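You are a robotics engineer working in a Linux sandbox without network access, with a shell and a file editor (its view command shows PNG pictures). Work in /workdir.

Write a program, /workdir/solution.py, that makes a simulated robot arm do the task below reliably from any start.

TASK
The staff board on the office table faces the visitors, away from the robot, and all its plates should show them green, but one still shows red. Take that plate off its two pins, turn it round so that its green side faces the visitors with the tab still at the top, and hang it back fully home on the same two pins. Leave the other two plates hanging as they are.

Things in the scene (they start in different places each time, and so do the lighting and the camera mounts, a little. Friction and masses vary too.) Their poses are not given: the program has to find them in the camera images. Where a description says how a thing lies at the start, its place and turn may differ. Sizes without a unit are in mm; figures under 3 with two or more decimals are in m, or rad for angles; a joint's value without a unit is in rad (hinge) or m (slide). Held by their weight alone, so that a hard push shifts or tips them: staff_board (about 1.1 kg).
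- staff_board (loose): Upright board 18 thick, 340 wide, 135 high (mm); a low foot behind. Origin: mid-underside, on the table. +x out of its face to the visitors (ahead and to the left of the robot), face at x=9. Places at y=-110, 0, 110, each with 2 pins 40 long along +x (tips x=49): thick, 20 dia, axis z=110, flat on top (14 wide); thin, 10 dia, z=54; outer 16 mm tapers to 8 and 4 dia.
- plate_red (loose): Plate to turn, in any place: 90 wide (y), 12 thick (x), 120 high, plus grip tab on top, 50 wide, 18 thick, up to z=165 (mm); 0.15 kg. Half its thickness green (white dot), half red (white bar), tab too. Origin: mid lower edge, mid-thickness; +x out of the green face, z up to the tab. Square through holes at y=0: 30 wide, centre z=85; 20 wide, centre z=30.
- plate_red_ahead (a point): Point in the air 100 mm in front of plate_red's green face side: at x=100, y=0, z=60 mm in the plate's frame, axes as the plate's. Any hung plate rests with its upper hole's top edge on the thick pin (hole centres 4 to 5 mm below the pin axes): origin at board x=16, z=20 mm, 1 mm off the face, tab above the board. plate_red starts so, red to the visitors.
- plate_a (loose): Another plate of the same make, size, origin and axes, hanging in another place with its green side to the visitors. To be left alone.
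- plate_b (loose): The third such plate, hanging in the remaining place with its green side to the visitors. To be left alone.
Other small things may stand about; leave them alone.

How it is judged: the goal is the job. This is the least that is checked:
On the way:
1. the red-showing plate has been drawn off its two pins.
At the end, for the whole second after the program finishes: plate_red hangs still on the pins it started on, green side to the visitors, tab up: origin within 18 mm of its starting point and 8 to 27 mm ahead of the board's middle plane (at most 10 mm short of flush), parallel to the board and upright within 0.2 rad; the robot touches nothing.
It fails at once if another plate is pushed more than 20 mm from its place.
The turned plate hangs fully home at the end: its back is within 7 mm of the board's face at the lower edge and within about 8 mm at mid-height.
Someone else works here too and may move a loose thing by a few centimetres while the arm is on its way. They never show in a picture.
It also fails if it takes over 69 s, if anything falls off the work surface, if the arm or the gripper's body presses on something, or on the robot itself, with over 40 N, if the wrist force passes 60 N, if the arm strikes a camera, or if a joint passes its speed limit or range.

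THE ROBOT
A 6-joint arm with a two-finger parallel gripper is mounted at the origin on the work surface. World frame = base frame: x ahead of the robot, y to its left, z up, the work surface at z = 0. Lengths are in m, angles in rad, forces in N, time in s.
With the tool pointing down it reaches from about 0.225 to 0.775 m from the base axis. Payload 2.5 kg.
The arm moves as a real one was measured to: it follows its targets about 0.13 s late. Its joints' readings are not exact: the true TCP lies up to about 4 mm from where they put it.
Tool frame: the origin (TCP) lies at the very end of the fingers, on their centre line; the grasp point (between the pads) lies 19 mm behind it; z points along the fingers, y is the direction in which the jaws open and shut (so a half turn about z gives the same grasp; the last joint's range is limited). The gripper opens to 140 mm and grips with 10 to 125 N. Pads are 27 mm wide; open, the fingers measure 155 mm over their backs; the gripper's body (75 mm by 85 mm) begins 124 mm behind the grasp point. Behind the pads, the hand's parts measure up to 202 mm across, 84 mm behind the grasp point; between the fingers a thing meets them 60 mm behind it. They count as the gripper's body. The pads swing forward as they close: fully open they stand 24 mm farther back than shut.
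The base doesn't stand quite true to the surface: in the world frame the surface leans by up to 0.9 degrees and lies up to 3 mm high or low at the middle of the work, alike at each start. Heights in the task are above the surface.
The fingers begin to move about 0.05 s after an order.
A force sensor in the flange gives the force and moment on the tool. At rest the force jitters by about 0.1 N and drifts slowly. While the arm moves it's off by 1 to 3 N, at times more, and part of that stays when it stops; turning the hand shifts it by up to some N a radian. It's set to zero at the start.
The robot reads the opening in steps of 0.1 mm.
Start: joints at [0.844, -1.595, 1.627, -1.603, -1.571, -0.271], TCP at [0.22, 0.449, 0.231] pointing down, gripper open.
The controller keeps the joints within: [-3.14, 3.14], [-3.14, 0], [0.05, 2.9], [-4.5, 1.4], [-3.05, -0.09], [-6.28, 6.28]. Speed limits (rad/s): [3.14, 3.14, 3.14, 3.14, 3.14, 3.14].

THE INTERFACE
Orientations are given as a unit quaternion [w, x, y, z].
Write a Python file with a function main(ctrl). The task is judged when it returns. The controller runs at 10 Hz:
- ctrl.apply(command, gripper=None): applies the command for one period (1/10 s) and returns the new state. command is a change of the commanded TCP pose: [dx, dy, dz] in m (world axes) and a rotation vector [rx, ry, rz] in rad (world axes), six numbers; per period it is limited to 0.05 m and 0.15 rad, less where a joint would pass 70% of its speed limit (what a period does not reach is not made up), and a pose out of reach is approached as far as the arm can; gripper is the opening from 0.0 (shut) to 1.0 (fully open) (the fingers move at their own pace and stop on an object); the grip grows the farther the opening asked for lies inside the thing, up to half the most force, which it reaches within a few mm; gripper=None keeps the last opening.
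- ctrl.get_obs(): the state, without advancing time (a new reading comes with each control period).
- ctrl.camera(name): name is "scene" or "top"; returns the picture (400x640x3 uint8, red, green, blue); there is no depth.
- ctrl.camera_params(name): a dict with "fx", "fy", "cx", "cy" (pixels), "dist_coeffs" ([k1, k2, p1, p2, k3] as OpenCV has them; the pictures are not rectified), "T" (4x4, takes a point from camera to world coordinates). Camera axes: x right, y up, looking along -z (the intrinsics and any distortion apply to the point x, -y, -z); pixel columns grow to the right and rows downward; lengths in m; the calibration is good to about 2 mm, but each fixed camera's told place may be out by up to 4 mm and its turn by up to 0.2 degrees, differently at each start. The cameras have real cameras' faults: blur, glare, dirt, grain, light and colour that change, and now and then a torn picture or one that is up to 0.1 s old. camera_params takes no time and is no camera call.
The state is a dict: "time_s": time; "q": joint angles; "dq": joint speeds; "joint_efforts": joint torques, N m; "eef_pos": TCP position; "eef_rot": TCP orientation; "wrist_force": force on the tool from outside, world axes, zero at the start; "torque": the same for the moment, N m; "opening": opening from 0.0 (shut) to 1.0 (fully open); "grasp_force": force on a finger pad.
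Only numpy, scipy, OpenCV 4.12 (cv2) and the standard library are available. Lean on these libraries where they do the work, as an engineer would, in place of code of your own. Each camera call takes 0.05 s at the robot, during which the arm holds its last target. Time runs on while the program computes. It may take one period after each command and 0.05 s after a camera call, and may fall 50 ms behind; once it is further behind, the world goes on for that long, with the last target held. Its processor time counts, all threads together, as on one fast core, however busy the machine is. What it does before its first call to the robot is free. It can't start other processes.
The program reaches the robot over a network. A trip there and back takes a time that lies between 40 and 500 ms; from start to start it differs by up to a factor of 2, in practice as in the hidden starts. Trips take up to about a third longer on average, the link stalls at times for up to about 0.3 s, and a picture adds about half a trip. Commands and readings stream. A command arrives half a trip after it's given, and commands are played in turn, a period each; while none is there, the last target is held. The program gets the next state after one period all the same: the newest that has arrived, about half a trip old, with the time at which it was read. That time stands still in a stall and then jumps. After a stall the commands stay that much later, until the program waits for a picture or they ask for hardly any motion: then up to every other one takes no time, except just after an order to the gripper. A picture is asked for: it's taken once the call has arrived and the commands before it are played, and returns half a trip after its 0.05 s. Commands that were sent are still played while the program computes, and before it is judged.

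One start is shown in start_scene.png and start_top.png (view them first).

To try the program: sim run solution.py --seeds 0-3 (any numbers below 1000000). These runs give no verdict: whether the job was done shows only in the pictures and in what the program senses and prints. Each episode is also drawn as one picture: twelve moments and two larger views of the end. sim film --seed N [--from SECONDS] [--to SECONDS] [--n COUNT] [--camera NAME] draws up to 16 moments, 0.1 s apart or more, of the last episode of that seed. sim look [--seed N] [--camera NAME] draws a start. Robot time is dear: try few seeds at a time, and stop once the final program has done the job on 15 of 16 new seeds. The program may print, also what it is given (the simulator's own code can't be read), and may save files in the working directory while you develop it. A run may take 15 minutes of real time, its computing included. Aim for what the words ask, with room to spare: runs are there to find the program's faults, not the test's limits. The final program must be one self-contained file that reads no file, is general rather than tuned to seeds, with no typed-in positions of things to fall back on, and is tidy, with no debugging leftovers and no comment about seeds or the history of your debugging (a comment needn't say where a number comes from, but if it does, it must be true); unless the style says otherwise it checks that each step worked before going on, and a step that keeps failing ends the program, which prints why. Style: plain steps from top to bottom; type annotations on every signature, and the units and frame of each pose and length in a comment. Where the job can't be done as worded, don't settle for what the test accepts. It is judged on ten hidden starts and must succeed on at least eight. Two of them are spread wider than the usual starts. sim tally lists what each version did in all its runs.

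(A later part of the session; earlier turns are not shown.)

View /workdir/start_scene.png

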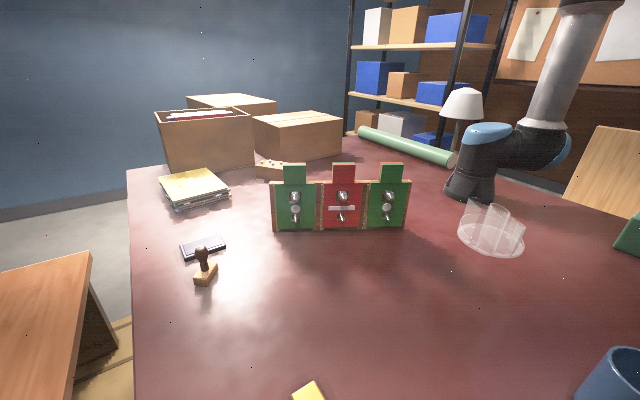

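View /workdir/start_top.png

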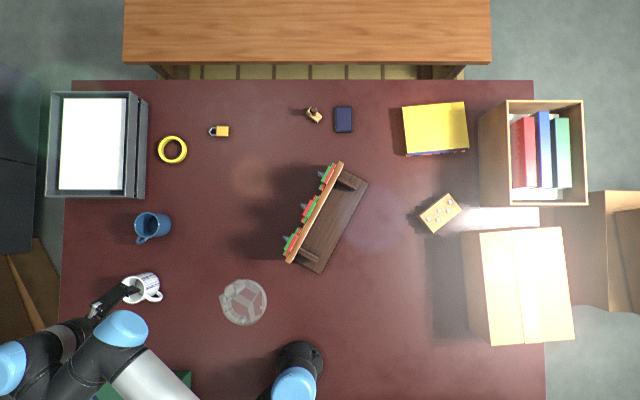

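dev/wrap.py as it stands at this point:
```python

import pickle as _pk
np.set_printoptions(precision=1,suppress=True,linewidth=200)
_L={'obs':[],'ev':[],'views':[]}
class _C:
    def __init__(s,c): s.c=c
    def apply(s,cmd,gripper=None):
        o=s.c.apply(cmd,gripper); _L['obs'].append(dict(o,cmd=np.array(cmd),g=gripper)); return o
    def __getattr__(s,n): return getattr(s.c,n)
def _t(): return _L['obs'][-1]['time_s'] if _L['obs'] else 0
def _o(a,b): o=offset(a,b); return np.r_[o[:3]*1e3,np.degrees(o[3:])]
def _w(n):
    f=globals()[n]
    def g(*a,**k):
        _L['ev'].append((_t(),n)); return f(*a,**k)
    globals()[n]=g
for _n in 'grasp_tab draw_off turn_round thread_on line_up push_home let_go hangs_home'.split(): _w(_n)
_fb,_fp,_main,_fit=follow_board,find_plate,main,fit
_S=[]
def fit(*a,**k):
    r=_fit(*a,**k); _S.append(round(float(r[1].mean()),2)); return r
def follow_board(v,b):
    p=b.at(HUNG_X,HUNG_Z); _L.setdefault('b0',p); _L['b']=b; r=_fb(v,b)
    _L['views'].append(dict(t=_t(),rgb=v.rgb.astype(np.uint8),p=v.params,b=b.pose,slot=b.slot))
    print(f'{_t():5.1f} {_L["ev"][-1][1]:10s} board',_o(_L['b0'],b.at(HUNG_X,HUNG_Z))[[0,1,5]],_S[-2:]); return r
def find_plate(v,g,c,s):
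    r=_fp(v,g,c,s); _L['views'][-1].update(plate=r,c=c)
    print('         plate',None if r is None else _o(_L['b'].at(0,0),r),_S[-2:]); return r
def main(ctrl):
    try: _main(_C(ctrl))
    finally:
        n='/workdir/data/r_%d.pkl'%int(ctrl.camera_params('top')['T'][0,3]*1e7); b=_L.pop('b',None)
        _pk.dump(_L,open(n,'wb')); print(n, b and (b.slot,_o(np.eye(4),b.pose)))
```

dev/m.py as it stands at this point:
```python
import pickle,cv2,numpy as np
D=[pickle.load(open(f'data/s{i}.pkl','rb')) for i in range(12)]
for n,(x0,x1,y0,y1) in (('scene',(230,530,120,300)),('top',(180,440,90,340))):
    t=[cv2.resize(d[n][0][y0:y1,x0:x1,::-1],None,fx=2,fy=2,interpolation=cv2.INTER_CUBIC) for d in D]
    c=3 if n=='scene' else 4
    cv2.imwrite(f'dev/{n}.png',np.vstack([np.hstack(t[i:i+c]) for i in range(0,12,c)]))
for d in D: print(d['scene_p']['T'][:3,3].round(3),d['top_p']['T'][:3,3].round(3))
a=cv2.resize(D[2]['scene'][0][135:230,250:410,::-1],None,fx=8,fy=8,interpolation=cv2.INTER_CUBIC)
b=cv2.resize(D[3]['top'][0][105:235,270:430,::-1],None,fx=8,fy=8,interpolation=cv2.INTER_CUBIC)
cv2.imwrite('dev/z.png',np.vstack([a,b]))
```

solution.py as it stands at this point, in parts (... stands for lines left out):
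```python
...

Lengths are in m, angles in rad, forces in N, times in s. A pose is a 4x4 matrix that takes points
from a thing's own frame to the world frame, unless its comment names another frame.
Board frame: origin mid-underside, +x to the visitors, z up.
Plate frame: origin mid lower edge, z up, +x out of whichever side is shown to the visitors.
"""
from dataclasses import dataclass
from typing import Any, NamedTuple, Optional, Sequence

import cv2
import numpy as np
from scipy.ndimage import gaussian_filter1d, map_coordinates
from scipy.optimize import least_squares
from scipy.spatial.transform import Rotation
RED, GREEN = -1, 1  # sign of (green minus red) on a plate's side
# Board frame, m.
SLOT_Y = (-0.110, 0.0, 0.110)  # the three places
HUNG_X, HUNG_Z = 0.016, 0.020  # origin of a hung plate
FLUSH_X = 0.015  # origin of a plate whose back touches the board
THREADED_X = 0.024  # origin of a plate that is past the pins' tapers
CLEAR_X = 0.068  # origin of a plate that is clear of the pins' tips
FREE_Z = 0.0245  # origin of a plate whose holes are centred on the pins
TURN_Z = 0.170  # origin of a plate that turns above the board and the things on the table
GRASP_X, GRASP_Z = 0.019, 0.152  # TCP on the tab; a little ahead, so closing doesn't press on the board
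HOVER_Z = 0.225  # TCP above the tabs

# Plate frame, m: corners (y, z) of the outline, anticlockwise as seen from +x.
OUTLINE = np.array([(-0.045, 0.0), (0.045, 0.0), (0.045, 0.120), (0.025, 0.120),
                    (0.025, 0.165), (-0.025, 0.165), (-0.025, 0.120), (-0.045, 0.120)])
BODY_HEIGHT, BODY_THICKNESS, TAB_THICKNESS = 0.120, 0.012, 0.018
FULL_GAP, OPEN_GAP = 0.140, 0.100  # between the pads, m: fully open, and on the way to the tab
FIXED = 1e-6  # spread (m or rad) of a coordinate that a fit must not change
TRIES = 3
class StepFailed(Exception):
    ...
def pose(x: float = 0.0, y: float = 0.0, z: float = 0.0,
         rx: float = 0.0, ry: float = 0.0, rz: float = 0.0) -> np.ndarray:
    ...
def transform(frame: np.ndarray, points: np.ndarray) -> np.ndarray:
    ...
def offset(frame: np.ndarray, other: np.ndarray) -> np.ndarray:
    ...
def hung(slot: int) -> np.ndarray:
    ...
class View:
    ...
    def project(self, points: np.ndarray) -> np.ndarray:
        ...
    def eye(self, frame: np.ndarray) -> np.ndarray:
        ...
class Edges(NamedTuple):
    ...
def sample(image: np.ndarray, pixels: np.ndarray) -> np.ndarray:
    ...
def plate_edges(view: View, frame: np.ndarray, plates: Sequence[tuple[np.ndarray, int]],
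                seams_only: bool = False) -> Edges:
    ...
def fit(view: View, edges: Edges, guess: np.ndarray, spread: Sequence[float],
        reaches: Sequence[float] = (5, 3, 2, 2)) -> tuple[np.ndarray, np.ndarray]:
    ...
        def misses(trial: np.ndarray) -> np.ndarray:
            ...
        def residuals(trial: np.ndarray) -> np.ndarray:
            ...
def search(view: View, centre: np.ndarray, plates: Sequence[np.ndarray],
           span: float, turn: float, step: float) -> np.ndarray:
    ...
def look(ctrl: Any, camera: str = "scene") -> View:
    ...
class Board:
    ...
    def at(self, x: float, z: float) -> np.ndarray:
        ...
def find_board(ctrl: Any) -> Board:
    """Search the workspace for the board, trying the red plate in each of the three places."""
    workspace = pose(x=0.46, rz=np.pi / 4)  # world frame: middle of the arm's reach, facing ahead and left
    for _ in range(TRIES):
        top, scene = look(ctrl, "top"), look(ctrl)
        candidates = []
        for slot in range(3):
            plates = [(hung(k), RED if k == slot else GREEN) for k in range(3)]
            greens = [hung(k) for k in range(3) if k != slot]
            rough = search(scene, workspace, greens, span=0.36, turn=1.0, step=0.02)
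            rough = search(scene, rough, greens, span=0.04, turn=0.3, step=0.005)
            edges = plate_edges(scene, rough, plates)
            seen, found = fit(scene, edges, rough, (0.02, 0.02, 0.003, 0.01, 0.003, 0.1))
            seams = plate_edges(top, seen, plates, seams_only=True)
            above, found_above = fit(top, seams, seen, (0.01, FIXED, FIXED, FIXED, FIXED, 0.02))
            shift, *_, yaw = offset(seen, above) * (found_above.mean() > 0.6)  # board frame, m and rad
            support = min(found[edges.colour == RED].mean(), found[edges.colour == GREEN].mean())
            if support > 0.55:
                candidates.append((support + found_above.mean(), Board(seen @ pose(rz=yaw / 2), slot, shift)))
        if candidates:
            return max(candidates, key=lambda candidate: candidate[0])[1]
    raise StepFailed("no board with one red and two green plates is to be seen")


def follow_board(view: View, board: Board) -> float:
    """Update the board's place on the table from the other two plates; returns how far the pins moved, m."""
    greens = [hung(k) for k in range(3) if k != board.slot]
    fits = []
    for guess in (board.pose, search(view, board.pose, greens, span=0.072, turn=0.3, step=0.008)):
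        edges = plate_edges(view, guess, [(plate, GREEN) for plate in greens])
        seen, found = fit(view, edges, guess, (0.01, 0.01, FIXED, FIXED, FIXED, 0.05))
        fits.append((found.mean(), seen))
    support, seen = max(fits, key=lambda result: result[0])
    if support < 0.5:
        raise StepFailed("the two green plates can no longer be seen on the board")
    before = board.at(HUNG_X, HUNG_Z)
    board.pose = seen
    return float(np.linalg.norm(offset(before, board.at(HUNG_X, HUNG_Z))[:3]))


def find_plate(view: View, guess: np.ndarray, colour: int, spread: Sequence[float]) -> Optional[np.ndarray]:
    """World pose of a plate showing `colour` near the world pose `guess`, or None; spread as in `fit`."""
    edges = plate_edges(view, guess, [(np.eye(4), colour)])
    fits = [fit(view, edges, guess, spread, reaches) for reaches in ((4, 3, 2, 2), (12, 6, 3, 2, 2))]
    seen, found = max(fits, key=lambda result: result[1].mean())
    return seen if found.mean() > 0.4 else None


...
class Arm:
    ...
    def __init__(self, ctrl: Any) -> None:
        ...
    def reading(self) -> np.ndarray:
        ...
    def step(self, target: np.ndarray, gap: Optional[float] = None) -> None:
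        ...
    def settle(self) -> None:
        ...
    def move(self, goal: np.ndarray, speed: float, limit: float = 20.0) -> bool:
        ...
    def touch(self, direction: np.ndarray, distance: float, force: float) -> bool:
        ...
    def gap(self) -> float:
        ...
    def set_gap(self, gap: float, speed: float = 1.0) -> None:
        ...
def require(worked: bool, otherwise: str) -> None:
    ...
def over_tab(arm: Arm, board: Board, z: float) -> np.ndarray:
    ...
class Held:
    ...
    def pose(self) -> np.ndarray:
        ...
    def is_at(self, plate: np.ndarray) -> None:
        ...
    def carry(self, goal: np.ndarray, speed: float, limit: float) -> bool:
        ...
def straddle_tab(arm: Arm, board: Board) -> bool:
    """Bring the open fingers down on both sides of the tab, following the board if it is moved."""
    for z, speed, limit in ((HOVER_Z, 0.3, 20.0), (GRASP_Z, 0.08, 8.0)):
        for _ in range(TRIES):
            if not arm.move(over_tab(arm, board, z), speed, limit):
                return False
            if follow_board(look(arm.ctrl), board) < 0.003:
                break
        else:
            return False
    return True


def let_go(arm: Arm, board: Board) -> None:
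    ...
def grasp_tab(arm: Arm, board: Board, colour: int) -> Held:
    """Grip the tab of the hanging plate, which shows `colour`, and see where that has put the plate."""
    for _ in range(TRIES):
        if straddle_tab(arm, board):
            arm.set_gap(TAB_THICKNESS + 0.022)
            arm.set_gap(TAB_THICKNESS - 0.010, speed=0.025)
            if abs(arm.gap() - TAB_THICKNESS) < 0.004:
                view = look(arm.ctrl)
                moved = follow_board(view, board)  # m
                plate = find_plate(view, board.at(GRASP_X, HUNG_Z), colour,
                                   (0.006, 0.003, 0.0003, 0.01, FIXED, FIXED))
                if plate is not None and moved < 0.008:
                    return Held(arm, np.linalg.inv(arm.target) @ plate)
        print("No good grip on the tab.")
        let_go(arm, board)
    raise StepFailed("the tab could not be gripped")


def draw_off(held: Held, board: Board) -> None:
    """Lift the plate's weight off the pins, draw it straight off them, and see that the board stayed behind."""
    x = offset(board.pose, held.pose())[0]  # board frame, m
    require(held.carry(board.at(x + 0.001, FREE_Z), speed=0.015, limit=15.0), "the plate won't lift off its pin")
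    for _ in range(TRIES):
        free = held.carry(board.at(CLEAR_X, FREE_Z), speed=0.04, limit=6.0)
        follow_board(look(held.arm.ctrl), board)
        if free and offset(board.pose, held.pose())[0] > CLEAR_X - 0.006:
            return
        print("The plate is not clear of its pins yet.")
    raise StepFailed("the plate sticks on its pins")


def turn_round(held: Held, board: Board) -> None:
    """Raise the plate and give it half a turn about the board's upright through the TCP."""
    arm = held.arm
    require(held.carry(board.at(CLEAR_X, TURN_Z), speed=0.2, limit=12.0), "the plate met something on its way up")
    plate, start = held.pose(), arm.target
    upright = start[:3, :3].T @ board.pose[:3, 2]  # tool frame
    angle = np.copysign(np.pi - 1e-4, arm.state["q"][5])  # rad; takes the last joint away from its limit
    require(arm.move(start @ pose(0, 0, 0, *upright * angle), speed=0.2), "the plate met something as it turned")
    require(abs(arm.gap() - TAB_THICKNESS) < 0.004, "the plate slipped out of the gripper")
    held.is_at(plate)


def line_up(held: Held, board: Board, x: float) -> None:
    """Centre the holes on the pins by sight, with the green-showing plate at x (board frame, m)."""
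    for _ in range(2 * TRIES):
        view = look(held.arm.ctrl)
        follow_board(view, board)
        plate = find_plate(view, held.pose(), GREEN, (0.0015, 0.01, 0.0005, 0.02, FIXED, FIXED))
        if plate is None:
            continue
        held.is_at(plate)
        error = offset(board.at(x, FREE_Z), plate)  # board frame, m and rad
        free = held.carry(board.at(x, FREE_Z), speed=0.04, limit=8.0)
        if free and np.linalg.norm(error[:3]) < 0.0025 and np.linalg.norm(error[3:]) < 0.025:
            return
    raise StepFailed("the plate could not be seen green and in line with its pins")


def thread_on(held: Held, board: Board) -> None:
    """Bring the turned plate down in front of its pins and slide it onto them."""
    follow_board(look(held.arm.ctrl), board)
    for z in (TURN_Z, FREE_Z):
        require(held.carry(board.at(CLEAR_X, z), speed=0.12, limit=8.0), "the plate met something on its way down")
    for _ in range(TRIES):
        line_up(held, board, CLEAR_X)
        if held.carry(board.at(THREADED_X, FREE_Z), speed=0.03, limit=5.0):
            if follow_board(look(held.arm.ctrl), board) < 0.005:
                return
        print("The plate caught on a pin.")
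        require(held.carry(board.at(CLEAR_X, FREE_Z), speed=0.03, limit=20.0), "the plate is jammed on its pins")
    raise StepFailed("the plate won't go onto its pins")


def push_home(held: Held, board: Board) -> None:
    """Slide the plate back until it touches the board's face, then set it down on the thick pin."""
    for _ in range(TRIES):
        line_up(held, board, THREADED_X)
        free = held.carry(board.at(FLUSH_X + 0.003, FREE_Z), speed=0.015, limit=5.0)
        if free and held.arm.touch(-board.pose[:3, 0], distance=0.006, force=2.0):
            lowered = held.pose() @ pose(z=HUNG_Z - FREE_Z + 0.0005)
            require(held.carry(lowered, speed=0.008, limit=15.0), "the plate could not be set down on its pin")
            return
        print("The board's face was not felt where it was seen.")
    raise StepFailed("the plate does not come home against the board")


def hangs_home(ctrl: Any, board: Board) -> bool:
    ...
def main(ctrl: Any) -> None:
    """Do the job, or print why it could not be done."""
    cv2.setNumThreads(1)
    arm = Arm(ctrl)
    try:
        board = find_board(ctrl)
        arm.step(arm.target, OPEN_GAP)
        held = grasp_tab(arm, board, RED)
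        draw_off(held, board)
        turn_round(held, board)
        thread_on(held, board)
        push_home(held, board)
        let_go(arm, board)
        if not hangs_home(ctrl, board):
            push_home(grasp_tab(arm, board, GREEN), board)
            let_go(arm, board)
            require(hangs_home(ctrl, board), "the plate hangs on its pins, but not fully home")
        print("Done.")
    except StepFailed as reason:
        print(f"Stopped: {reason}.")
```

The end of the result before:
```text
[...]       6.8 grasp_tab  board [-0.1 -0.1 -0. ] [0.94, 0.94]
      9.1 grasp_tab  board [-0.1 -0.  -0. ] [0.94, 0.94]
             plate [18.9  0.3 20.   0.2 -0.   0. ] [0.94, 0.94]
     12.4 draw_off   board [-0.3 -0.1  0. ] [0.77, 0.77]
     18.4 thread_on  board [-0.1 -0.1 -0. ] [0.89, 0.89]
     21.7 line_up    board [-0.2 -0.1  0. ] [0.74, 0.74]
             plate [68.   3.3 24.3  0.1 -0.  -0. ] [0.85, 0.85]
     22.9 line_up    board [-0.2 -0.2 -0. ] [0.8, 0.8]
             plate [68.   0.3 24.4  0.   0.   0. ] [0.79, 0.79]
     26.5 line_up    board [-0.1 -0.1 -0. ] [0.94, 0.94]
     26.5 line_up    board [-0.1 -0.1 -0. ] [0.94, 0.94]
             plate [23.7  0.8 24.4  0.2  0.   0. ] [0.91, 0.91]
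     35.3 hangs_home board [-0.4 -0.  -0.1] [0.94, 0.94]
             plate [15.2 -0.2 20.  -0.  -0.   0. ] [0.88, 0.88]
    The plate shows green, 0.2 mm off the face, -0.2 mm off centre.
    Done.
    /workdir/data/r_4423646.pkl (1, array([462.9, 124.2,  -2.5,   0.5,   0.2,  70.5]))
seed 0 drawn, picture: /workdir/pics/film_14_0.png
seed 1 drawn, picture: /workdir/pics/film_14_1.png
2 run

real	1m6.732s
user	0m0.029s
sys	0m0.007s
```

```bash
cd /workdir; cat > dev/pl.py <<'E'
import sys,pickle,cv2,numpy as np
rows=[]
for f in sys.argv[1:]:
    L=pickle.load(open(f,'rb')); O=L['obs']; B=L['b0']; t=np.array([o['time_s'] for o in O])
    F=np.array([o['wrist_force'] for o in O])@B[:3,:3]; P=(np.array([o['eef_pos'] for o in O])-B[:3,3])@B[:3,:3]*1e3
    im=np.full((420,1800,3),255,np.uint8); k=1780/t[-1]
    for n in range(-6,7): cv2.line(im,(0,210-30*n),(1800,210-30*n),(225,)*3 if n else (120,)*3)
    def ln(y,c): cv2.polylines(im,[np.c_[t*k,210-30*y].astype(np.int32)],False,c,1,cv2.LINE_AA)
    for y,c in zip(F.T,((0,0,255),(0,160,0),(255,0,0))): ln(y,c)
    ln(P[:,0]/2,(0,0,0)); ln((P[:,2]-132)/2,(200,0,200)); ln(np.array([o['opening'] for o in O])*14-7,(0,160,200))
    for i,(a,n) in enumerate(L['ev']): cv2.line(im,(int(a*k),0),(int(a*k),420),(150,)*3); cv2.putText(im,f'{n} {a:.1f}',(int(a*k),12+14*(i%2)),0,.45,(0,0,0))
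    rows.append(im)
cv2.imwrite('dev/pl.png',np.vstack(rows))
E
python3 dev/pl.py data/r_4572213.pkl data/r_4423646.pkl
```

View /workdir/dev/pl.png

View /workdir/pics/film_14_0.png

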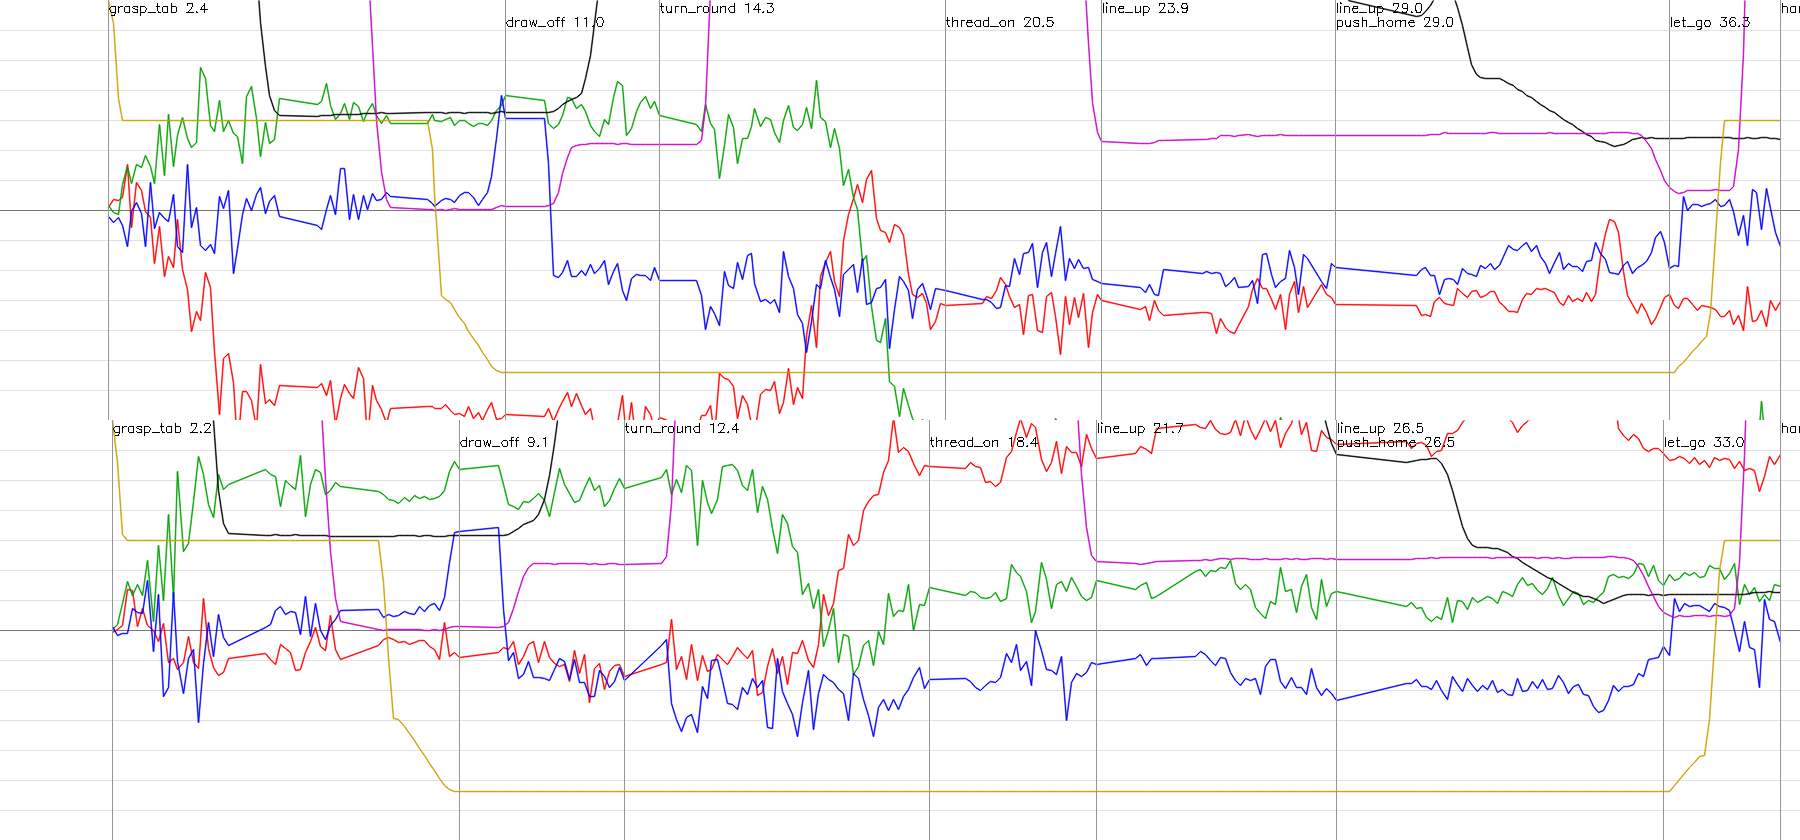

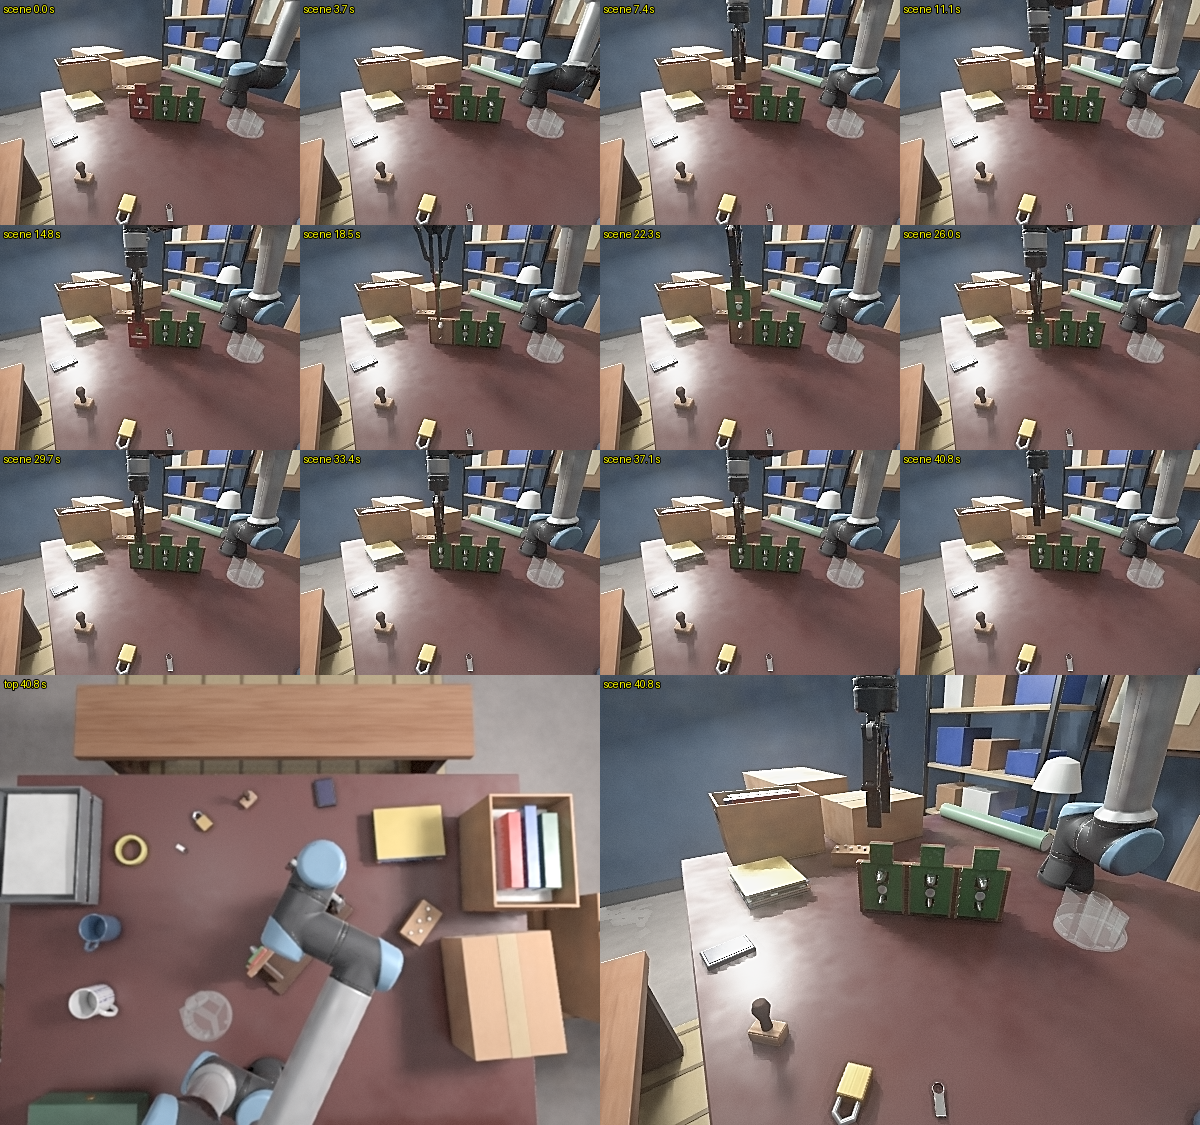

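```bash
cd /workdir; python3 - <<'E'
s=open('solution.py').read()
def rep(a,b):
    global s
    assert s.count(a)==1,a
    s=s.replace(a,b)
rep('''TURN_Z = 0.170  # origin of a plate that turns above the board and the things on the table
''','''RAISED_Z = 0.105  # origin of a plate that is above the small things on the table
TURN_X, TURN_Z = 0.110, 0.150  # origin of a plate that turns: before the middle place, well within reach
''')
rep('(HOVER_Z, 0.3, 20.0)','(HOVER_Z, 0.3, TURNING_LIMIT)')
rep('''TRIES = 3
''','''TURNING_LIMIT = 35.0  # force guard, N, for moves that turn the hand, which shifts the sensor's reading
TRIES = 3
''')
rep('''    require(held.carry(board.at(CLEAR_X, TURN_Z), speed=0.2, limit=12.0), "the plate met something on its way up")
''','''    for goal in (board.at(CLEAR_X, RAISED_Z), board.pose @ pose(TURN_X, 0.0, TURN_Z)):
        require(held.carry(goal, speed=0.18, limit=12.0), "the plate met something on its way up")
''')
rep('''    require(arm.move(start @ pose(0, 0, 0, *upright * angle), speed=0.2), "the plate met something as it turned")
''','''    turned = start @ pose(0.0, 0.0, 0.0, *upright * angle)  # TCP, world frame
    require(arm.move(turned, speed=0.2, limit=TURNING_LIMIT), "the plate met something as it turned")
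''')
rep('''    for z in (TURN_Z, FREE_Z):
        require(held.carry(board.at(CLEAR_X, z), speed=0.12, limit=8.0), "the plate met something on its way down")
''','''    require(held.carry(board.at(CLEAR_X, RAISED_Z), speed=0.18, limit=12.0), "the plate met something on its way back")
    require(held.carry(board.at(CLEAR_X, FREE_Z), speed=0.12, limit=10.0), "the plate met something on its way down")
''')
rep('''        if free and np.linalg.norm(error[:3]) < 0.0025 and np.linalg.norm(error[3:]) < 0.025:''',
'''        if free and np.all(np.abs(error) < (0.004, 0.002, 0.002, 0.02, 0.02, 0.03)):''')
a=s.index('def push_home'); b=s.index('def main')
s=s[:a]+'''def seen_home(ctrl: Any, board: Board, z: float) -> bool:
    """Whether the plate, which must show green on its pins at height z (board frame, m), is against the board."""
    for _ in range(TRIES):
        view = look(ctrl)
        follow_board(view, board)
        flush = board.at(FLUSH_X, z)  # world frame
        plate = find_plate(view, flush, GREEN, (0.01, 0.004, 0.0002, 0.02, FIXED, FIXED))
        if plate is not None:
            gap, aside = offset(flush, plate)[:2]  # board frame, m
            print(f"The plate shows green, {1000 * gap:.1f} mm off the face, {1000 * aside:.1f} mm off centre.")
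            return gap < 0.004
    raise StepFailed("the plate is not to be seen green on its pins")


def push_home(held: Held, board: Board) -> None:
    """Slide the plate back until it is felt or seen against the board's face, then set it down on the thick pin."""
    for _ in range(TRIES):
        line_up(held, board, THREADED_X)
        free = held.carry(board.at(FLUSH_X + 0.0035, FREE_Z), speed=0.015, limit=5.0)
        felt = free and held.arm.touch(-board.pose[:3, 0], distance=0.0065, force=2.5)
        if felt or seen_home(held.arm.ctrl, board, FREE_Z):
            lowered = held.pose() @ pose(z=HUNG_Z - FREE_Z + 0.0005)  # world frame
            require(held.carry(lowered, speed=0.008, limit=15.0), "the plate could not be set down on its pin")
            return
    raise StepFailed("the plate does not come home against the board")


'''+s[b:]
s=s.replace('hangs_home(ctrl, board)','seen_home(ctrl, board, HUNG_Z)')
rep('''    before = board.at(HUNG_X, HUNG_Z)
    board.pose = seen
    return float(np.linalg.norm(offset(before, board.at(HUNG_X, HUNG_Z))[:3]))
''','''    before = board.at(HUNG_X, HUNG_Z)  # world frame
    board.pose = seen
    moved = float(np.linalg.norm(offset(before, board.at(HUNG_X, HUNG_Z))[:3]))  # m
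    if moved > 0.003:
        print(f"The board has moved by {1000 * moved:.0f} mm.")
    return moved
''')
open('solution.py','w').write(s)
E
sed -i 's/hangs_home/seen_home/' dev/wrap.py; cat solution.py dev/wrap.py > dev/run.py; time sim run dev/run.py --seeds 2-7
```

```text
seed 2: ran (48.2 s, 2.07 s of it while the program computed)
  peaks (forces smoothed over 0.04 s; joint_speed as a share of its limit): {'wrist_N': 2.95, 'joint_speed': 0.4}
  printed:
      6.9 grasp_tab  board [-0.3  0.1 -0. ] [1.0, 1.0]
      9.6 grasp_tab  board [-0.2  0.1  0. ] [1.0, 1.0]
     12.4 grasp_tab  board [-0.2  0.1 -0. ] [1.0, 1.0]
             plate [17.5 -1.  19.9 -0.1  0.  -0. ] [0.97, 0.97]
     16.3 draw_off   board [-0.2  0.1 -0. ] [1.0, 1.0]
     24.2 thread_on  board [-0.2  0.1  0.1] [0.77, 0.77]
     28.2 line_up    board [-0.2  0.1  0. ] [1.0, 1.0]
             plate [67.3  7.5 24.4  0.3  0.   0. ] [0.97, 0.97]
     30.0 line_up    board [-0.1  0.1  0. ] [1.0, 1.0]
             plate [67.5 -0.1 24.4  0.1 -0.  -0. ] [0.97, 0.97]
     33.9 line_up    board [-0.2  0.1  0. ] [1.0, 1.0]
     33.9 line_up    board [-0.1  0.1  0. ] [1.0, 1.0]
             plate [24.4  0.2 24.3  0.2  0.   0. ] [0.97, 0.97]
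     41.4 seen_home  board [-1.5 -0.2 -0.3] [1.0, 1.0]
             plate [14.   0.1 24.5  0.  -0.  -0. ] [0.97, 0.97]
    The plate shows green, -1.0 mm off the face, 0.1 mm off centre.
     45.8 seen_home  board [-1.7 -0.1 -0.4] [1.0, 1.0]
             plate [14.6  0.3 20.  -0.1 -0.  -0. ] [1.0, 1.0]
    The plate shows green, -0.4 mm off the face, 0.3 mm off centre.
    Done.
    /workdir/data/r_4520642.pkl (0, array([ 504.5, -124.7,   -3.7,    0.5,    0.3,   50.4]))
seed 3: ran (40.77 s, 1.93 s of it while the program computed)
  peaks (forces smoothed over 0.04 s; joint_speed as a share of its limit): {'wrist_N': 3.67, 'joint_speed': 0.46}
  printed:
      5.5 grasp_tab  board [ 0.6 -0.1 -0.3] [0.91, 0.91]
      7.8 grasp_tab  board [ 0.6 -0.1 -0.3] [0.89, 0.89]
     10.3 grasp_tab  board [ 0.7 -0.2 -0.3] [0.89, 0.89]
             plate [15.7  0.7 19.9  0.1  0.   0. ] [0.97, 0.97]
     13.8 draw_off   board [ 0.5 -0.2 -0.3] [0.91, 0.91]
     21.1 thread_on  board [ 1.2 -0.3 -0.5] [0.7, 0.7]
     24.6 line_up    board [ 0.7 -0.2 -0.3] [0.89, 0.89]
             plate [68.7  3.7 24.2  0.4 -0.  -0.2] [0.97, 0.97]
     25.8 line_up    board [ 0.9 -0.2 -0.4] [0.89, 0.89]
             plate [67.7 -0.1 24.3 -0.2 -0.   0.1] [0.97, 0.97]
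     29.3 line_up    board [ 0.7 -0.2 -0.3] [0.91, 0.91]
     29.3 line_up    board [ 0.7 -0.1 -0.3] [0.91, 0.91]
             plate [24.3  0.3 24.3 -0.1  0.  -0.1] [0.97, 0.97]
     38.7 seen_home  board [ 0.6 -0.1 -0.3] [0.89, 0.89]
             plate [14.9 -0.7 20.  -0.1  0.  -0. ] [1.0, 1.0]
    The plate shows green, -0.1 mm off the face, -0.7 mm off centre.
    Done.
    /workdir/data/r_4653365.pkl (2, array([ 613. , -114.6,    0.1,    0.2,    0.2,   61.9]))
seed 4: ran (41.53 s, 1.93 s of it while the program computed)
  peaks (forces smoothed over 0.04 s; joint_speed as a share of its limit): {'wrist_N': 3.35, 'joint_speed': 0.4}
  printed:
      6.1 grasp_tab  board [0.  0.  0.2] [0.92, 0.92]
      8.5 grasp_tab  board [-0.   0.1  0.2] [0.92, 0.92]
     11.1 grasp_tab  board [-0.   0.   0.1] [0.94, 0.94]
             plate [14.9 -0.7 19.9 -0.2  0.  -0. ] [0.97, 0.97]
     14.6 draw_off   board [-0.   0.1  0.1] [0.94, 0.94]
     21.5 thread_on  board [-0.1  0.1  0.2] [0.88, 0.88]
     24.6 line_up    board [0.  0.1 0.2] [0.94, 0.94]
             plate [67.1  3.4 24.2  0.3 -0.  -0. ] [0.97, 0.97]
     25.9 line_up    board [-0.1  0.2  0.2] [0.85, 0.85]
             plate [68.1 -0.1 24.3 -0.1  0.  -0. ] [0.97, 0.97]
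     29.4 line_up    board [0.  0.1 0.2] [0.94, 0.94]
     29.4 line_up    board [-0.   0.   0.2] [0.94, 0.94]
             plate [23.7  0.1 24.2  0.2  0.   0. ] [0.97, 0.97]
     39.4 seen_home  board [-0.3  0.   0.1] [0.92, 0.92]
             plate [15.2  0.3 20.   0.   0.  -0. ] [1.0, 0.97]
    The plate shows green, 0.2 mm off the face, 0.3 mm off centre.
    Done.
    /workdir/data/r_4430434.pkl (1, array([629.2, -71.9,   1.1,   0.4,   0.3,  50.6]))
seed 5: ran (40.46 s, 1.87 s of it while the program computed)
  peaks (forces smoothed over 0.04 s; joint_speed as a share of its limit): {'wrist_N': 3.3, 'joint_speed': 0.41}
  printed:
      5.5 grasp_tab  board [0.6 0.4 0.3] [0.97, 0.97]
      8.0 grasp_tab  board [1.1 0.5 0.5] [0.95, 0.95]
     10.5 grasp_tab  board [0.  0.4 0.1] [1.0, 1.0]
             plate [16.6 -0.7 20.   0.   0.  -0. ] [0.85, 0.85]
     14.1 draw_off   board [0.5 0.5 0.3] [0.92, 0.92]
     21.6 thread_on  board [0.6 0.4 0.5] [0.71, 0.71]
     25.2 line_up    board [0.8 0.5 0.5] [0.94, 0.94]
             plate [68.4 -0.2 24.5  0.1 -0.  -0. ] [0.82, 0.82]
     28.8 line_up    board [0.6 0.5 0.3] [0.97, 0.95]
     28.8 line_up    board [0.8 0.5 0.4] [0.92, 0.92]
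             plate [23.3 -0.  24.7 -0.2 -0.   0.1] [0.79, 0.79]
     38.3 seen_home  board [0.1 0.4 0.2] [0.94, 0.94]
             plate [14.9 -0.1 20.  -0.1 -0.  -0. ] [0.82, 0.82]
    The plate shows green, -0.1 mm off the face, -0.1 mm off centre.
    Done.
    /workdir/data/r_4512122.pkl (0, array([524.4, 133.7,   0.8,   0.4,   0.3,  55.4]))
seed 6: ran (45.09 s, 1.99 s of it while the program computed)
  peaks (forces smoothed over 0.04 s; joint_speed as a share of its limit): {'wrist_N': 3.1, 'joint_speed': 0.4}
  printed:
      6.5 grasp_tab  board [0.4 0.2 0.2] [1.0, 1.0]
      9.1 grasp_tab  board [0.5 0.2 0.2] [0.98, 0.98]
     11.9 grasp_tab  board [0.4 0.2 0.3] [1.0, 1.0]
             plate [16.7 -0.4 19.9  0.1  0.  -0. ] [0.94, 0.94]
     15.5 draw_off   board [0.3 0.3 0.3] [1.0, 1.0]
     23.4 thread_on  board [1.4 0.3 0.5] [0.73, 0.73]
     27.3 line_up    board [0.2 0.2 0.2] [1.0, 1.0]
             plate [68.6  0.3 24.1  0.2  0.   0.3] [0.97, 0.97]
     31.0 line_up    board [0.3 0.2 0.2] [1.0, 1.0]
     31.0 line_up    board [0.1 0.2 0.2] [1.0, 1.0]
             plate [24.8  0.3 24.3  0.   0.   0.1] [1.0, 1.0]
     38.3 seen_home  board [-2.1 -0.  -0.2] [1.0, 1.0]
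             plate [14.2 -0.1 24.5 -0.1  0.   0. ] [0.97, 0.97]
    The plate shows green, -0.8 mm off the face, -0.1 mm off centre.
     42.7 seen_home  board [-2.4 -0.  -0.2] [1.0, 1.0]
             plate [15.   0.2 20.  -0.1  0.  -0. ] [1.0, 1.0]
    The plate shows green, -0.0 mm off the face, 0.2 mm off centre.
    Done.
    /workdir/data/r_4792699.pkl (0, array([587.1,  26.8,   1.8,   0.2,   0.2,  57.1]))
seed 7: ran (40.41 s, 2.01 s of it while the program computed)
  peaks (forces smoothed over 0.04 s; joint_speed as a share of its limit): {'wrist_N': 3.11, 'joint_speed': 0.47}
  printed:
      5.2 grasp_tab  board [-0.  -0.2 -0.2] [1.0, 1.0]
      7.5 grasp_tab  board [-0.  -0.2 -0.2] [1.0, 1.0]
     10.0 grasp_tab  board [-0.1 -0.2 -0.2] [1.0, 1.0]
             plate [15.7  0.1 20.  -0.2 -0.  -0. ] [0.85, 0.85]
     13.6 draw_off   board [ 0.1 -0.2 -0.3] [1.0, 1.0]
     20.9 thread_on  board [-2.6 -0.3  0.4] [0.73, 0.73]
     24.5 line_up    board [ 0.  -0.2 -0.2] [1.0, 1.0]
             plate [64.1  4.7 24.3  0.2  0.   0.6] [0.97, 0.97]
     25.8 line_up    board [ 0.1 -0.2 -0.2] [1.0, 1.0]
             plate [67.5  0.1 24.2  0.1  0.   0. ] [0.97, 0.97]
     29.2 line_up    board [ 0.1 -0.2 -0.2] [1.0, 1.0]
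     29.2 line_up    board [-0.2 -0.2 -0.2] [1.0, 1.0]
             plate [23.8  0.5 24.4 -0.   0.  -0.1] [0.97, 0.97]
     38.4 seen_home  board [-0.2 -0.2 -0.2] [1.0, 1.0]
             plate [16.1 -0.4 20.  -0.1  0.  -0. ] [1.0, 1.0]
    The plate shows green, 1.1 mm off the face, -0.4 mm off centre.
    Done.
    /workdir/data/r_4395361.pkl (2, array([563.6, -62.2,   0.4,   0.5,   0.3,  53.8]))
seed 2 drawn, picture: /workdir/pics/film_20_2.png
seed 3 drawn, picture: /workdir/pics/film_20_3.png
seed 4 drawn, picture: /workdir/pics/film_20_4.png
seed 5 drawn, picture: /workdir/pics/film_20_5.png
seed 6 drawn, picture: /workdir/pics/film_20_6.png
seed 7 drawn, picture: /workdir/pics/film_20_7.png
6 run

real	2m18.669s
user	0m0.025s
sys	0m0.008s
```

```bash
cd /workdir; python3 - <<'E'
s=open('solution.py').read()
def rep(a,b):
    global s
    assert s.count(a)==1,a
    s=s.replace(a,b)
a=s.index('def follow_board'); b=s.index('def find_plate')
s=s[:a]+'''def uncovered(view: View, frame: np.ndarray, edges: Edges, cover: np.ndarray) -> Edges:
    """The edges of a thing at world pose `frame` that are not hidden by a plate at world pose `cover`."""
    corners = view.project(transform(cover, np.insert(OUTLINE, 0, 0.0, axis=1))).astype(np.float32)
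    middles = view.project(transform(frame, edges.ends.mean(axis=1)))
    keep = np.array([cv2.pointPolygonTest(corners, tuple(middle), True) < -3 for middle in middles])
    return Edges(edges.ends[keep], edges.colour[keep])


def follow_board(ctrl: Any, board: Board, cover: Optional[np.ndarray] = None) -> tuple[View, float]:
    """Look, and update the board's place on the table from the other two plates.

    cover: world pose of the held plate, if it is out in front of them.
    Returns the picture, and how far the plate's pins have moved (m).
    """
    greens = [hung(k) for k in range(3) if k != board.slot]
    before = board.at(HUNG_X, HUNG_Z)  # world frame
    for _ in range(TRIES):
        view = look(ctrl)
        fits = []
        for guess in (board.pose, search(view, board.pose, greens, span=0.072, turn=0.3, step=0.008)):
            edges = plate_edges(view, guess, [(plate, GREEN) for plate in greens])
            if cover is not None:
                edges = uncovered(view, guess, edges, cover)
            fits.append(fit(view, edges, guess, (0.01, 0.01, FIXED, FIXED, FIXED, 0.05)))
        seen, found = max(fits, key=lambda result: result[1].sum())
        if found.mean() > 0.5:
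            board.pose = seen
            moved = float(np.linalg.norm(offset(before, board.at(HUNG_X, HUNG_Z))[:3]))  # m
            if moved > 0.003:
                print(f"The board has moved by {1000 * moved:.0f} mm.")
            return view, moved
    raise StepFailed("the two green plates can no longer be seen on the board")


'''+s[b:]
rep('''            if follow_board(look(arm.ctrl), board) < 0.003:
''','''            _, moved = follow_board(arm.ctrl, board)  # m
            if moved < 0.003:
''')
rep('''                view = look(arm.ctrl)
                moved = follow_board(view, board)  # m
''','''                view, moved = follow_board(arm.ctrl, board)  # m
''')
rep('''        follow_board(look(held.arm.ctrl), board)
        if free''','''        follow_board(held.arm.ctrl, board, held.pose())
        if free''')
rep('''        view = look(held.arm.ctrl)
        follow_board(view, board)
''','''        view, _ = follow_board(held.arm.ctrl, board, held.pose())
''')
rep('''    follow_board(look(held.arm.ctrl), board)
    require''','''    follow_board(held.arm.ctrl, board, held.pose())
    require''')
rep('''            if follow_board(look(held.arm.ctrl), board) < 0.005:
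''','''            _, pushed = follow_board(held.arm.ctrl, board)  # m
            if pushed < 0.005:
''')
rep('''        view = look(ctrl)
        follow_board(view, board)
''','''        view, _ = follow_board(ctrl, board)
''')
rep('0.019, 0.152','0.021, 0.152')
open('solution.py','w').write(s)
w=open('dev/wrap.py').read()
w=w.replace('def follow_board(v,b):','def follow_board(c,b,cover=None):').replace('r=_fb(v,b)','r=_fb(c,b,cover); v=r[0]')
open('dev/wrap.py','w').write(w)
E
cat > dev/t2.py <<'E'
import sys,pickle,glob,io,contextlib; sys.path.insert(0,'.')
from solution import *
np.set_printoptions(precision=1,suppress=True,linewidth=200)
rng=np.random.default_rng(0)
class C:
    def __init__(s,d): s.d=d
    def camera(s,n): return s.d[n][0]
    def camera_params(s,n): return s.d[n+'_p']
E=[]
for f in sorted(glob.glob('data/r_*.pkl')):
    if '4572213' in f or '4423646' in f: continue
    V=pickle.load(open(f,'rb'))['views']
    for i in (0,1,3,4,5):
        v=V[i]; t=Board(V[0]['b'],v['slot'],0)
        cov={3:t.at(CLEAR_X,FREE_Z),5:t.at(CLEAR_X,FREE_Z),4:t.pose@pose(TURN_X,0,TURN_Z)}.get(i)
        for k in range(8):
            a=rng.uniform(0,6.28); r=rng.uniform(.01,.06); d=(r*np.cos(a),r*np.sin(a),0,0,0,rng.uniform(-.2,.2))
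            b=Board(t.pose@pose(*d),t.slot,0)
            try:
                with contextlib.redirect_stdout(io.StringIO()): follow_board(C({'scene':[v['rgb']],'scene_p':v['p']}),b,cov)
                e=np.linalg.norm(offset(t.at(0,0),b.at(0,0))[:3])*1e3
            except StepFailed: e=999
            E.append(e)
            if e>2.5: print(f,t.slot,i,np.array(d)*1e3,e)
print('follow',len(E),np.percentile(E,[50,90,99,100]))
bad=0
for i in range(12):
    d=pickle.load(open(f'data/s{i}.pkl','rb')); t=find_board(C(d))
    for k in range(4):
        im=d['scene'][0].astype(float)*rng.uniform(.85,1.15,3)*rng.uniform(.6,1.3)
        c=View(im,d['scene_p']).project(transform(t.pose,np.array([0,rng.uniform(-.17,.17),.08]))[None])[0]
        yy,xx=np.mgrid[:400,:640]; g=np.exp(-((xx-c[0])**2+(yy-c[1])**2)/2/rng.uniform(20,60)**2)[...,None]*rng.uniform(.2,.6)
        im=np.clip(im*(1-g)+g*np.array([255,225,180])+rng.normal(0,3,im.shape),0,255).astype(np.uint8)
        try: b=find_board(C(dict(d,scene=[im]))); e=np.linalg.norm(offset(t.at(0,0),b.at(0,0))[:3])*1e3
        except StepFailed: e=999
        if e>3: print('find',i,k,e); cv2.imwrite(f'dev/bad{bad}.png',im[...,::-1]); bad+=1
print('find bad',bad,'of 48')
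E
time OMP_NUM_THREADS=1 python3 dev/t2.py
```

```text
data/r_4520642.pkl 0 0 [ -31.1   -3.8    0.     0.     0.  -183.8] 2.6443915073191184
data/r_4653365.pkl 2 5 [-22.3  49.7   0.    0.    0.  -93.7] 122.45153633547395
follow 240 [  0.2   0.9   2.1 122.5]
find 0 1 999
find 1 0 999
find 3 1 999
find 3 2 999
find 3 3 999
find 4 0 999
find 4 1 999
find 4 3 999
find 5 3 999
Traceback (most recent call last):
  File "/workdir/dev/t2.py", line 28, in <module>
    d=pickle.load(open(f'data/s{i}.pkl','rb')); t=find_board(C(d))
                                                  ~~~~~~~~~~^^^^^^
  File "/workdir/solution.py", line 228, in find_board
    raise StepFailed("no board with one red and two green plates is to be seen")
solution.StepFailed: no board with one red and two green plates is to be seen

real	1m10.275s
user	1m3.025s
sys	0m6.926s
```

```bash
cd /workdir; cat > dev/t3.py <<'E'
import sys,pickle; sys.path.insert(0,'.')
from solution import *
np.set_printoptions(precision=3,suppress=True,linewidth=200)
d=pickle.load(open('data/s6.pkl','rb')); sc=View(d['scene'][0].astype(np.float32),d['scene_p'])
gr=[hung(1),hung(2)]
r=search(sc,pose(x=.46,rz=np.pi/4),gr,.36,1.,.02); print(offset(np.eye(4),r))
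r=search(sc,r,gr,.04,.3,.005); print(offset(np.eye(4),r))
ims=[cv2.imread(f'dev/bad{i}.png')[120:300,180:520] for i in range(8)]+[d['scene'][0][120:300,180:520,::-1]]
cv2.imwrite('dev/z.png',cv2.resize(np.vstack([np.hstack(ims[i:i+3]) for i in (0,3,6)]),None,fx=1.5,fy=1.5))
E
python3 dev/t3.py; grep -n "def search" -A24 solution.py
```

View /workdir/dev/z.png

```text
[ 0.531 -0.014  0.     0.     0.     0.452]
[0.565 0.008 0.    0.    0.    0.752]
165:def search(view: View, centre: np.ndarray, plates: Sequence[np.ndarray],
166-           span: float, turn: float, step: float) -> np.ndarray:
167-    """Rough pose of a thing that carries green plates (poses in its own frame).
168-
169-    Tries places `step` (m) apart within `span` (m) and `turn` (rad) of `centre`, in its x-y plane.
170-    """
171-    red, green, blue = cv2.split(cv2.GaussianBlur(view.rgb, (0, 0), 1.0))
172-    greenness = np.clip((green - np.maximum(red, 0.9 * blue)) / (green + 10) / 0.1, 0, 1)
173-    greenness = cv2.GaussianBlur(greenness, (0, 0), 1.5)
174-    # Plate frame, m: (y, z) on one half of the green face, and just outside it.
175-    inside = [(0.037, 0.008), (0.037, 0.060), (0.037, 0.112), (0.020, 0.008), (0.018, 0.155)]
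176-    outside = [(0.054, 0.020), (0.054, 0.100), (0.037, 0.135), (0.025, -0.010), (0.015, 0.180)]
177-    probes = np.array([(BODY_THICKNESS / 2, side * y, z) for y, z in inside + outside for side in (-1, 1)])
178-    votes = np.tile(np.repeat([1.0, -1.0], len(probes) // 2), len(plates))
179-    probes = np.concatenate([transform(plate, probes) for plate in plates])
180-    steps = np.arange(-span, span + step / 2, step)
181-    places = np.stack(np.meshgrid(steps, steps, [0.0]), axis=-1).reshape(-1, 3)  # frame of `centre`, m
182-    yaws = np.linspace(-turn, turn, 2 * round(turn / (8 * step)) + 1)
183-    scores = np.array([sample(greenness, view.project(transform(
184-        centre, places[:, None] + transform(pose(rz=yaw), probes)))) @ votes for yaw in yaws])
185-    best_yaw, best_place = np.unravel_index(scores.argmax(), scores.shape)
186-    return centre @ pose(*places[best_place], rz=yaws[best_yaw])
187-
188-
189-def look(ctrl: Any, camera: str = "scene") -> View:
```

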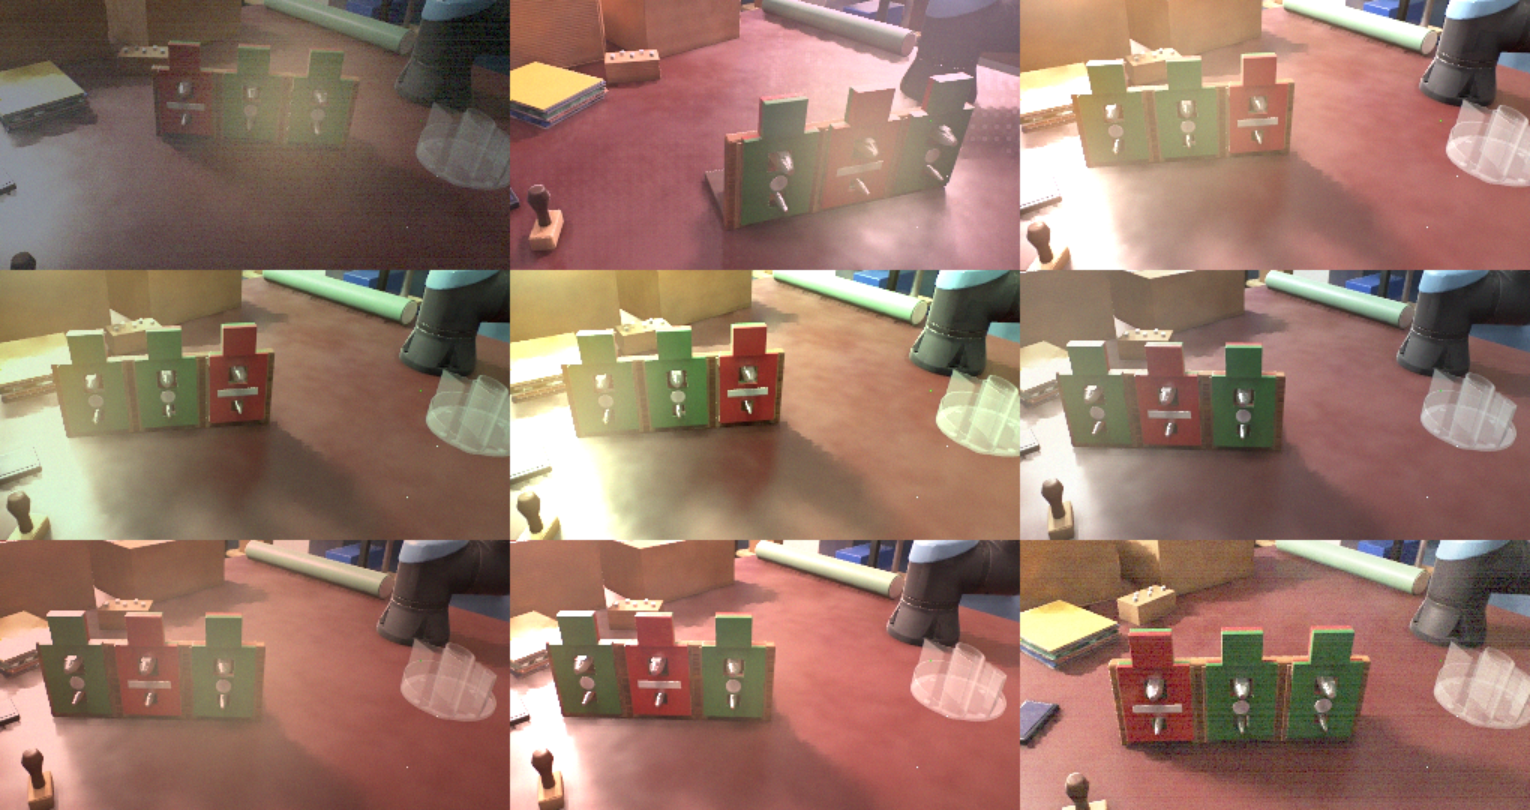

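```bash
cd /workdir; python3 - <<'E'
s=open('solution.py').read()
def rep(a,b):
    global s
    assert s.count(a)==1,a
    s=s.replace(a,b)
a=s.index('def search'); b=s.index('def look')
s=s[:a]+'''def search(view: View, centre: np.ndarray, plates: Sequence[tuple[np.ndarray, int]],
           span: float, turn: float) -> np.ndarray:
    """Rough world pose of the board, from its plates, each given as (pose in the board frame, colour shown).

    Tries places within `span` (m) and `turn` (rad) of the world pose `centre`, in its x-y plane,
    on ever finer grids round the best ones so far.
    """
    chroma = cv2.GaussianBlur(view.rgb[..., 1] - view.rgb[..., 0], (0, 0), 2.0)
    # Plate frame, m: pairs of points (y, z) just inside and just outside one half of the outline.
    pairs = [((0.036, 0.025), (0.054, 0.025)), ((0.036, 0.095), (0.054, 0.095)), ((0.016, 0.145), (0.034, 0.145)),
             ((0.028, 0.009), (0.028, -0.009)), ((0.012, 0.158), (0.012, 0.178))]
    probes = np.array([[(BODY_THICKNESS / 2, side * y, z) for y, z in pair] for pair in pairs for side in (-1, 1)])
    colours = np.repeat([colour for _, colour in plates], len(probes))
    probes = np.concatenate([transform(plate, probes) for plate, _ in plates])  # board frame, m

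    step = np.array([0.02, 0.02, 0.15])  # x, y (m) and yaw (rad) in the frame of `centre`, like the trials
    trials = np.array(list(product(*map(np.arange, (-span, -span, -turn), (span, span, turn) + step / 2, step))))
    for _ in range(4):
        turns = Rotation.from_rotvec(trials * (0, 0, 1)).as_matrix()
        points = probes @ turns.transpose(0, 2, 1)[:, None] + (trials * (1, 1, 0))[:, None, None]
        levels = sample(chroma, view.project(transform(centre, points)))
        contrast = (levels[..., 0] - levels[..., 1]) * colours
        best = trials[np.argsort(-np.sum(contrast / (np.abs(contrast) + 10), axis=1))[:60]]
        step = step / 2
        around = best[:, None] + step * list(product((-1, 0, 1), repeat=3))
        trials = np.unique(around.reshape(-1, 3).round(6), axis=0)
    x, y, yaw = best[0]
    return centre @ pose(x, y, rz=yaw)


'''+s[b:]
rep('from typing','from itertools import product\nfrom typing')
rep('''            greens = [hung(k) for k in range(3) if k != slot]
            rough = search(scene, workspace, greens, span=0.36, turn=1.0, step=0.02)
            rough = search(scene, rough, greens, span=0.04, turn=0.3, step=0.005)
''','''            rough = search(scene, workspace, plates, span=0.3, turn=0.9)
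''')
rep('pose(x=0.46, rz','pose(x=0.5, rz')
rep('greens = [hung(k) for k in range(3) if k != board.slot]','greens = [(hung(k), GREEN) for k in range(3) if k != board.slot]')
rep('span=0.072, turn=0.3, step=0.008','span=0.05, turn=0.3')
rep('plate_edges(view, guess, [(plate, GREEN) for plate in greens])','plate_edges(view, guess, greens)')
open('solution.py','w').write(s)
E
time OMP_NUM_THREADS=1 python3 dev/t2.py
```

```text
data/r_4395361.pkl 2 4 [-53.7  21.2   0.    0.    0.   -0. ] 5.0704574752480225
data/r_4395361.pkl 2 4 [-36.5  18.6   0.    0.    0.  198. ] 4.280940174002609
data/r_4395361.pkl 2 4 [ 31.3 -10.5   0.    0.    0.  103.1] 6.027150003933968
data/r_4395361.pkl 2 4 [-36.5   0.6   0.    0.    0.  114.3] 5.912942476889007
data/r_4395361.pkl 2 4 [-40.1  23.9   0.    0.    0.   84.5] 6.0540042665618685
data/r_4395361.pkl 2 4 [  52.4  -25.9    0.     0.     0.  -194.1] 4.802931522854689
data/r_4395361.pkl 2 4 [ 38.6 -44.7   0.    0.    0.  182.9] 6.881230744366696
data/r_4520642.pkl 0 0 [ -31.1   -3.8    0.     0.     0.  -183.8] 2.6443915073191184
follow 240 [0.3 1.4 6.  6.9]
find 11 0 3.6408763971298583
find bad 1 of 48

real	1m34.888s
user	1m16.905s
sys	0m17.516s
```

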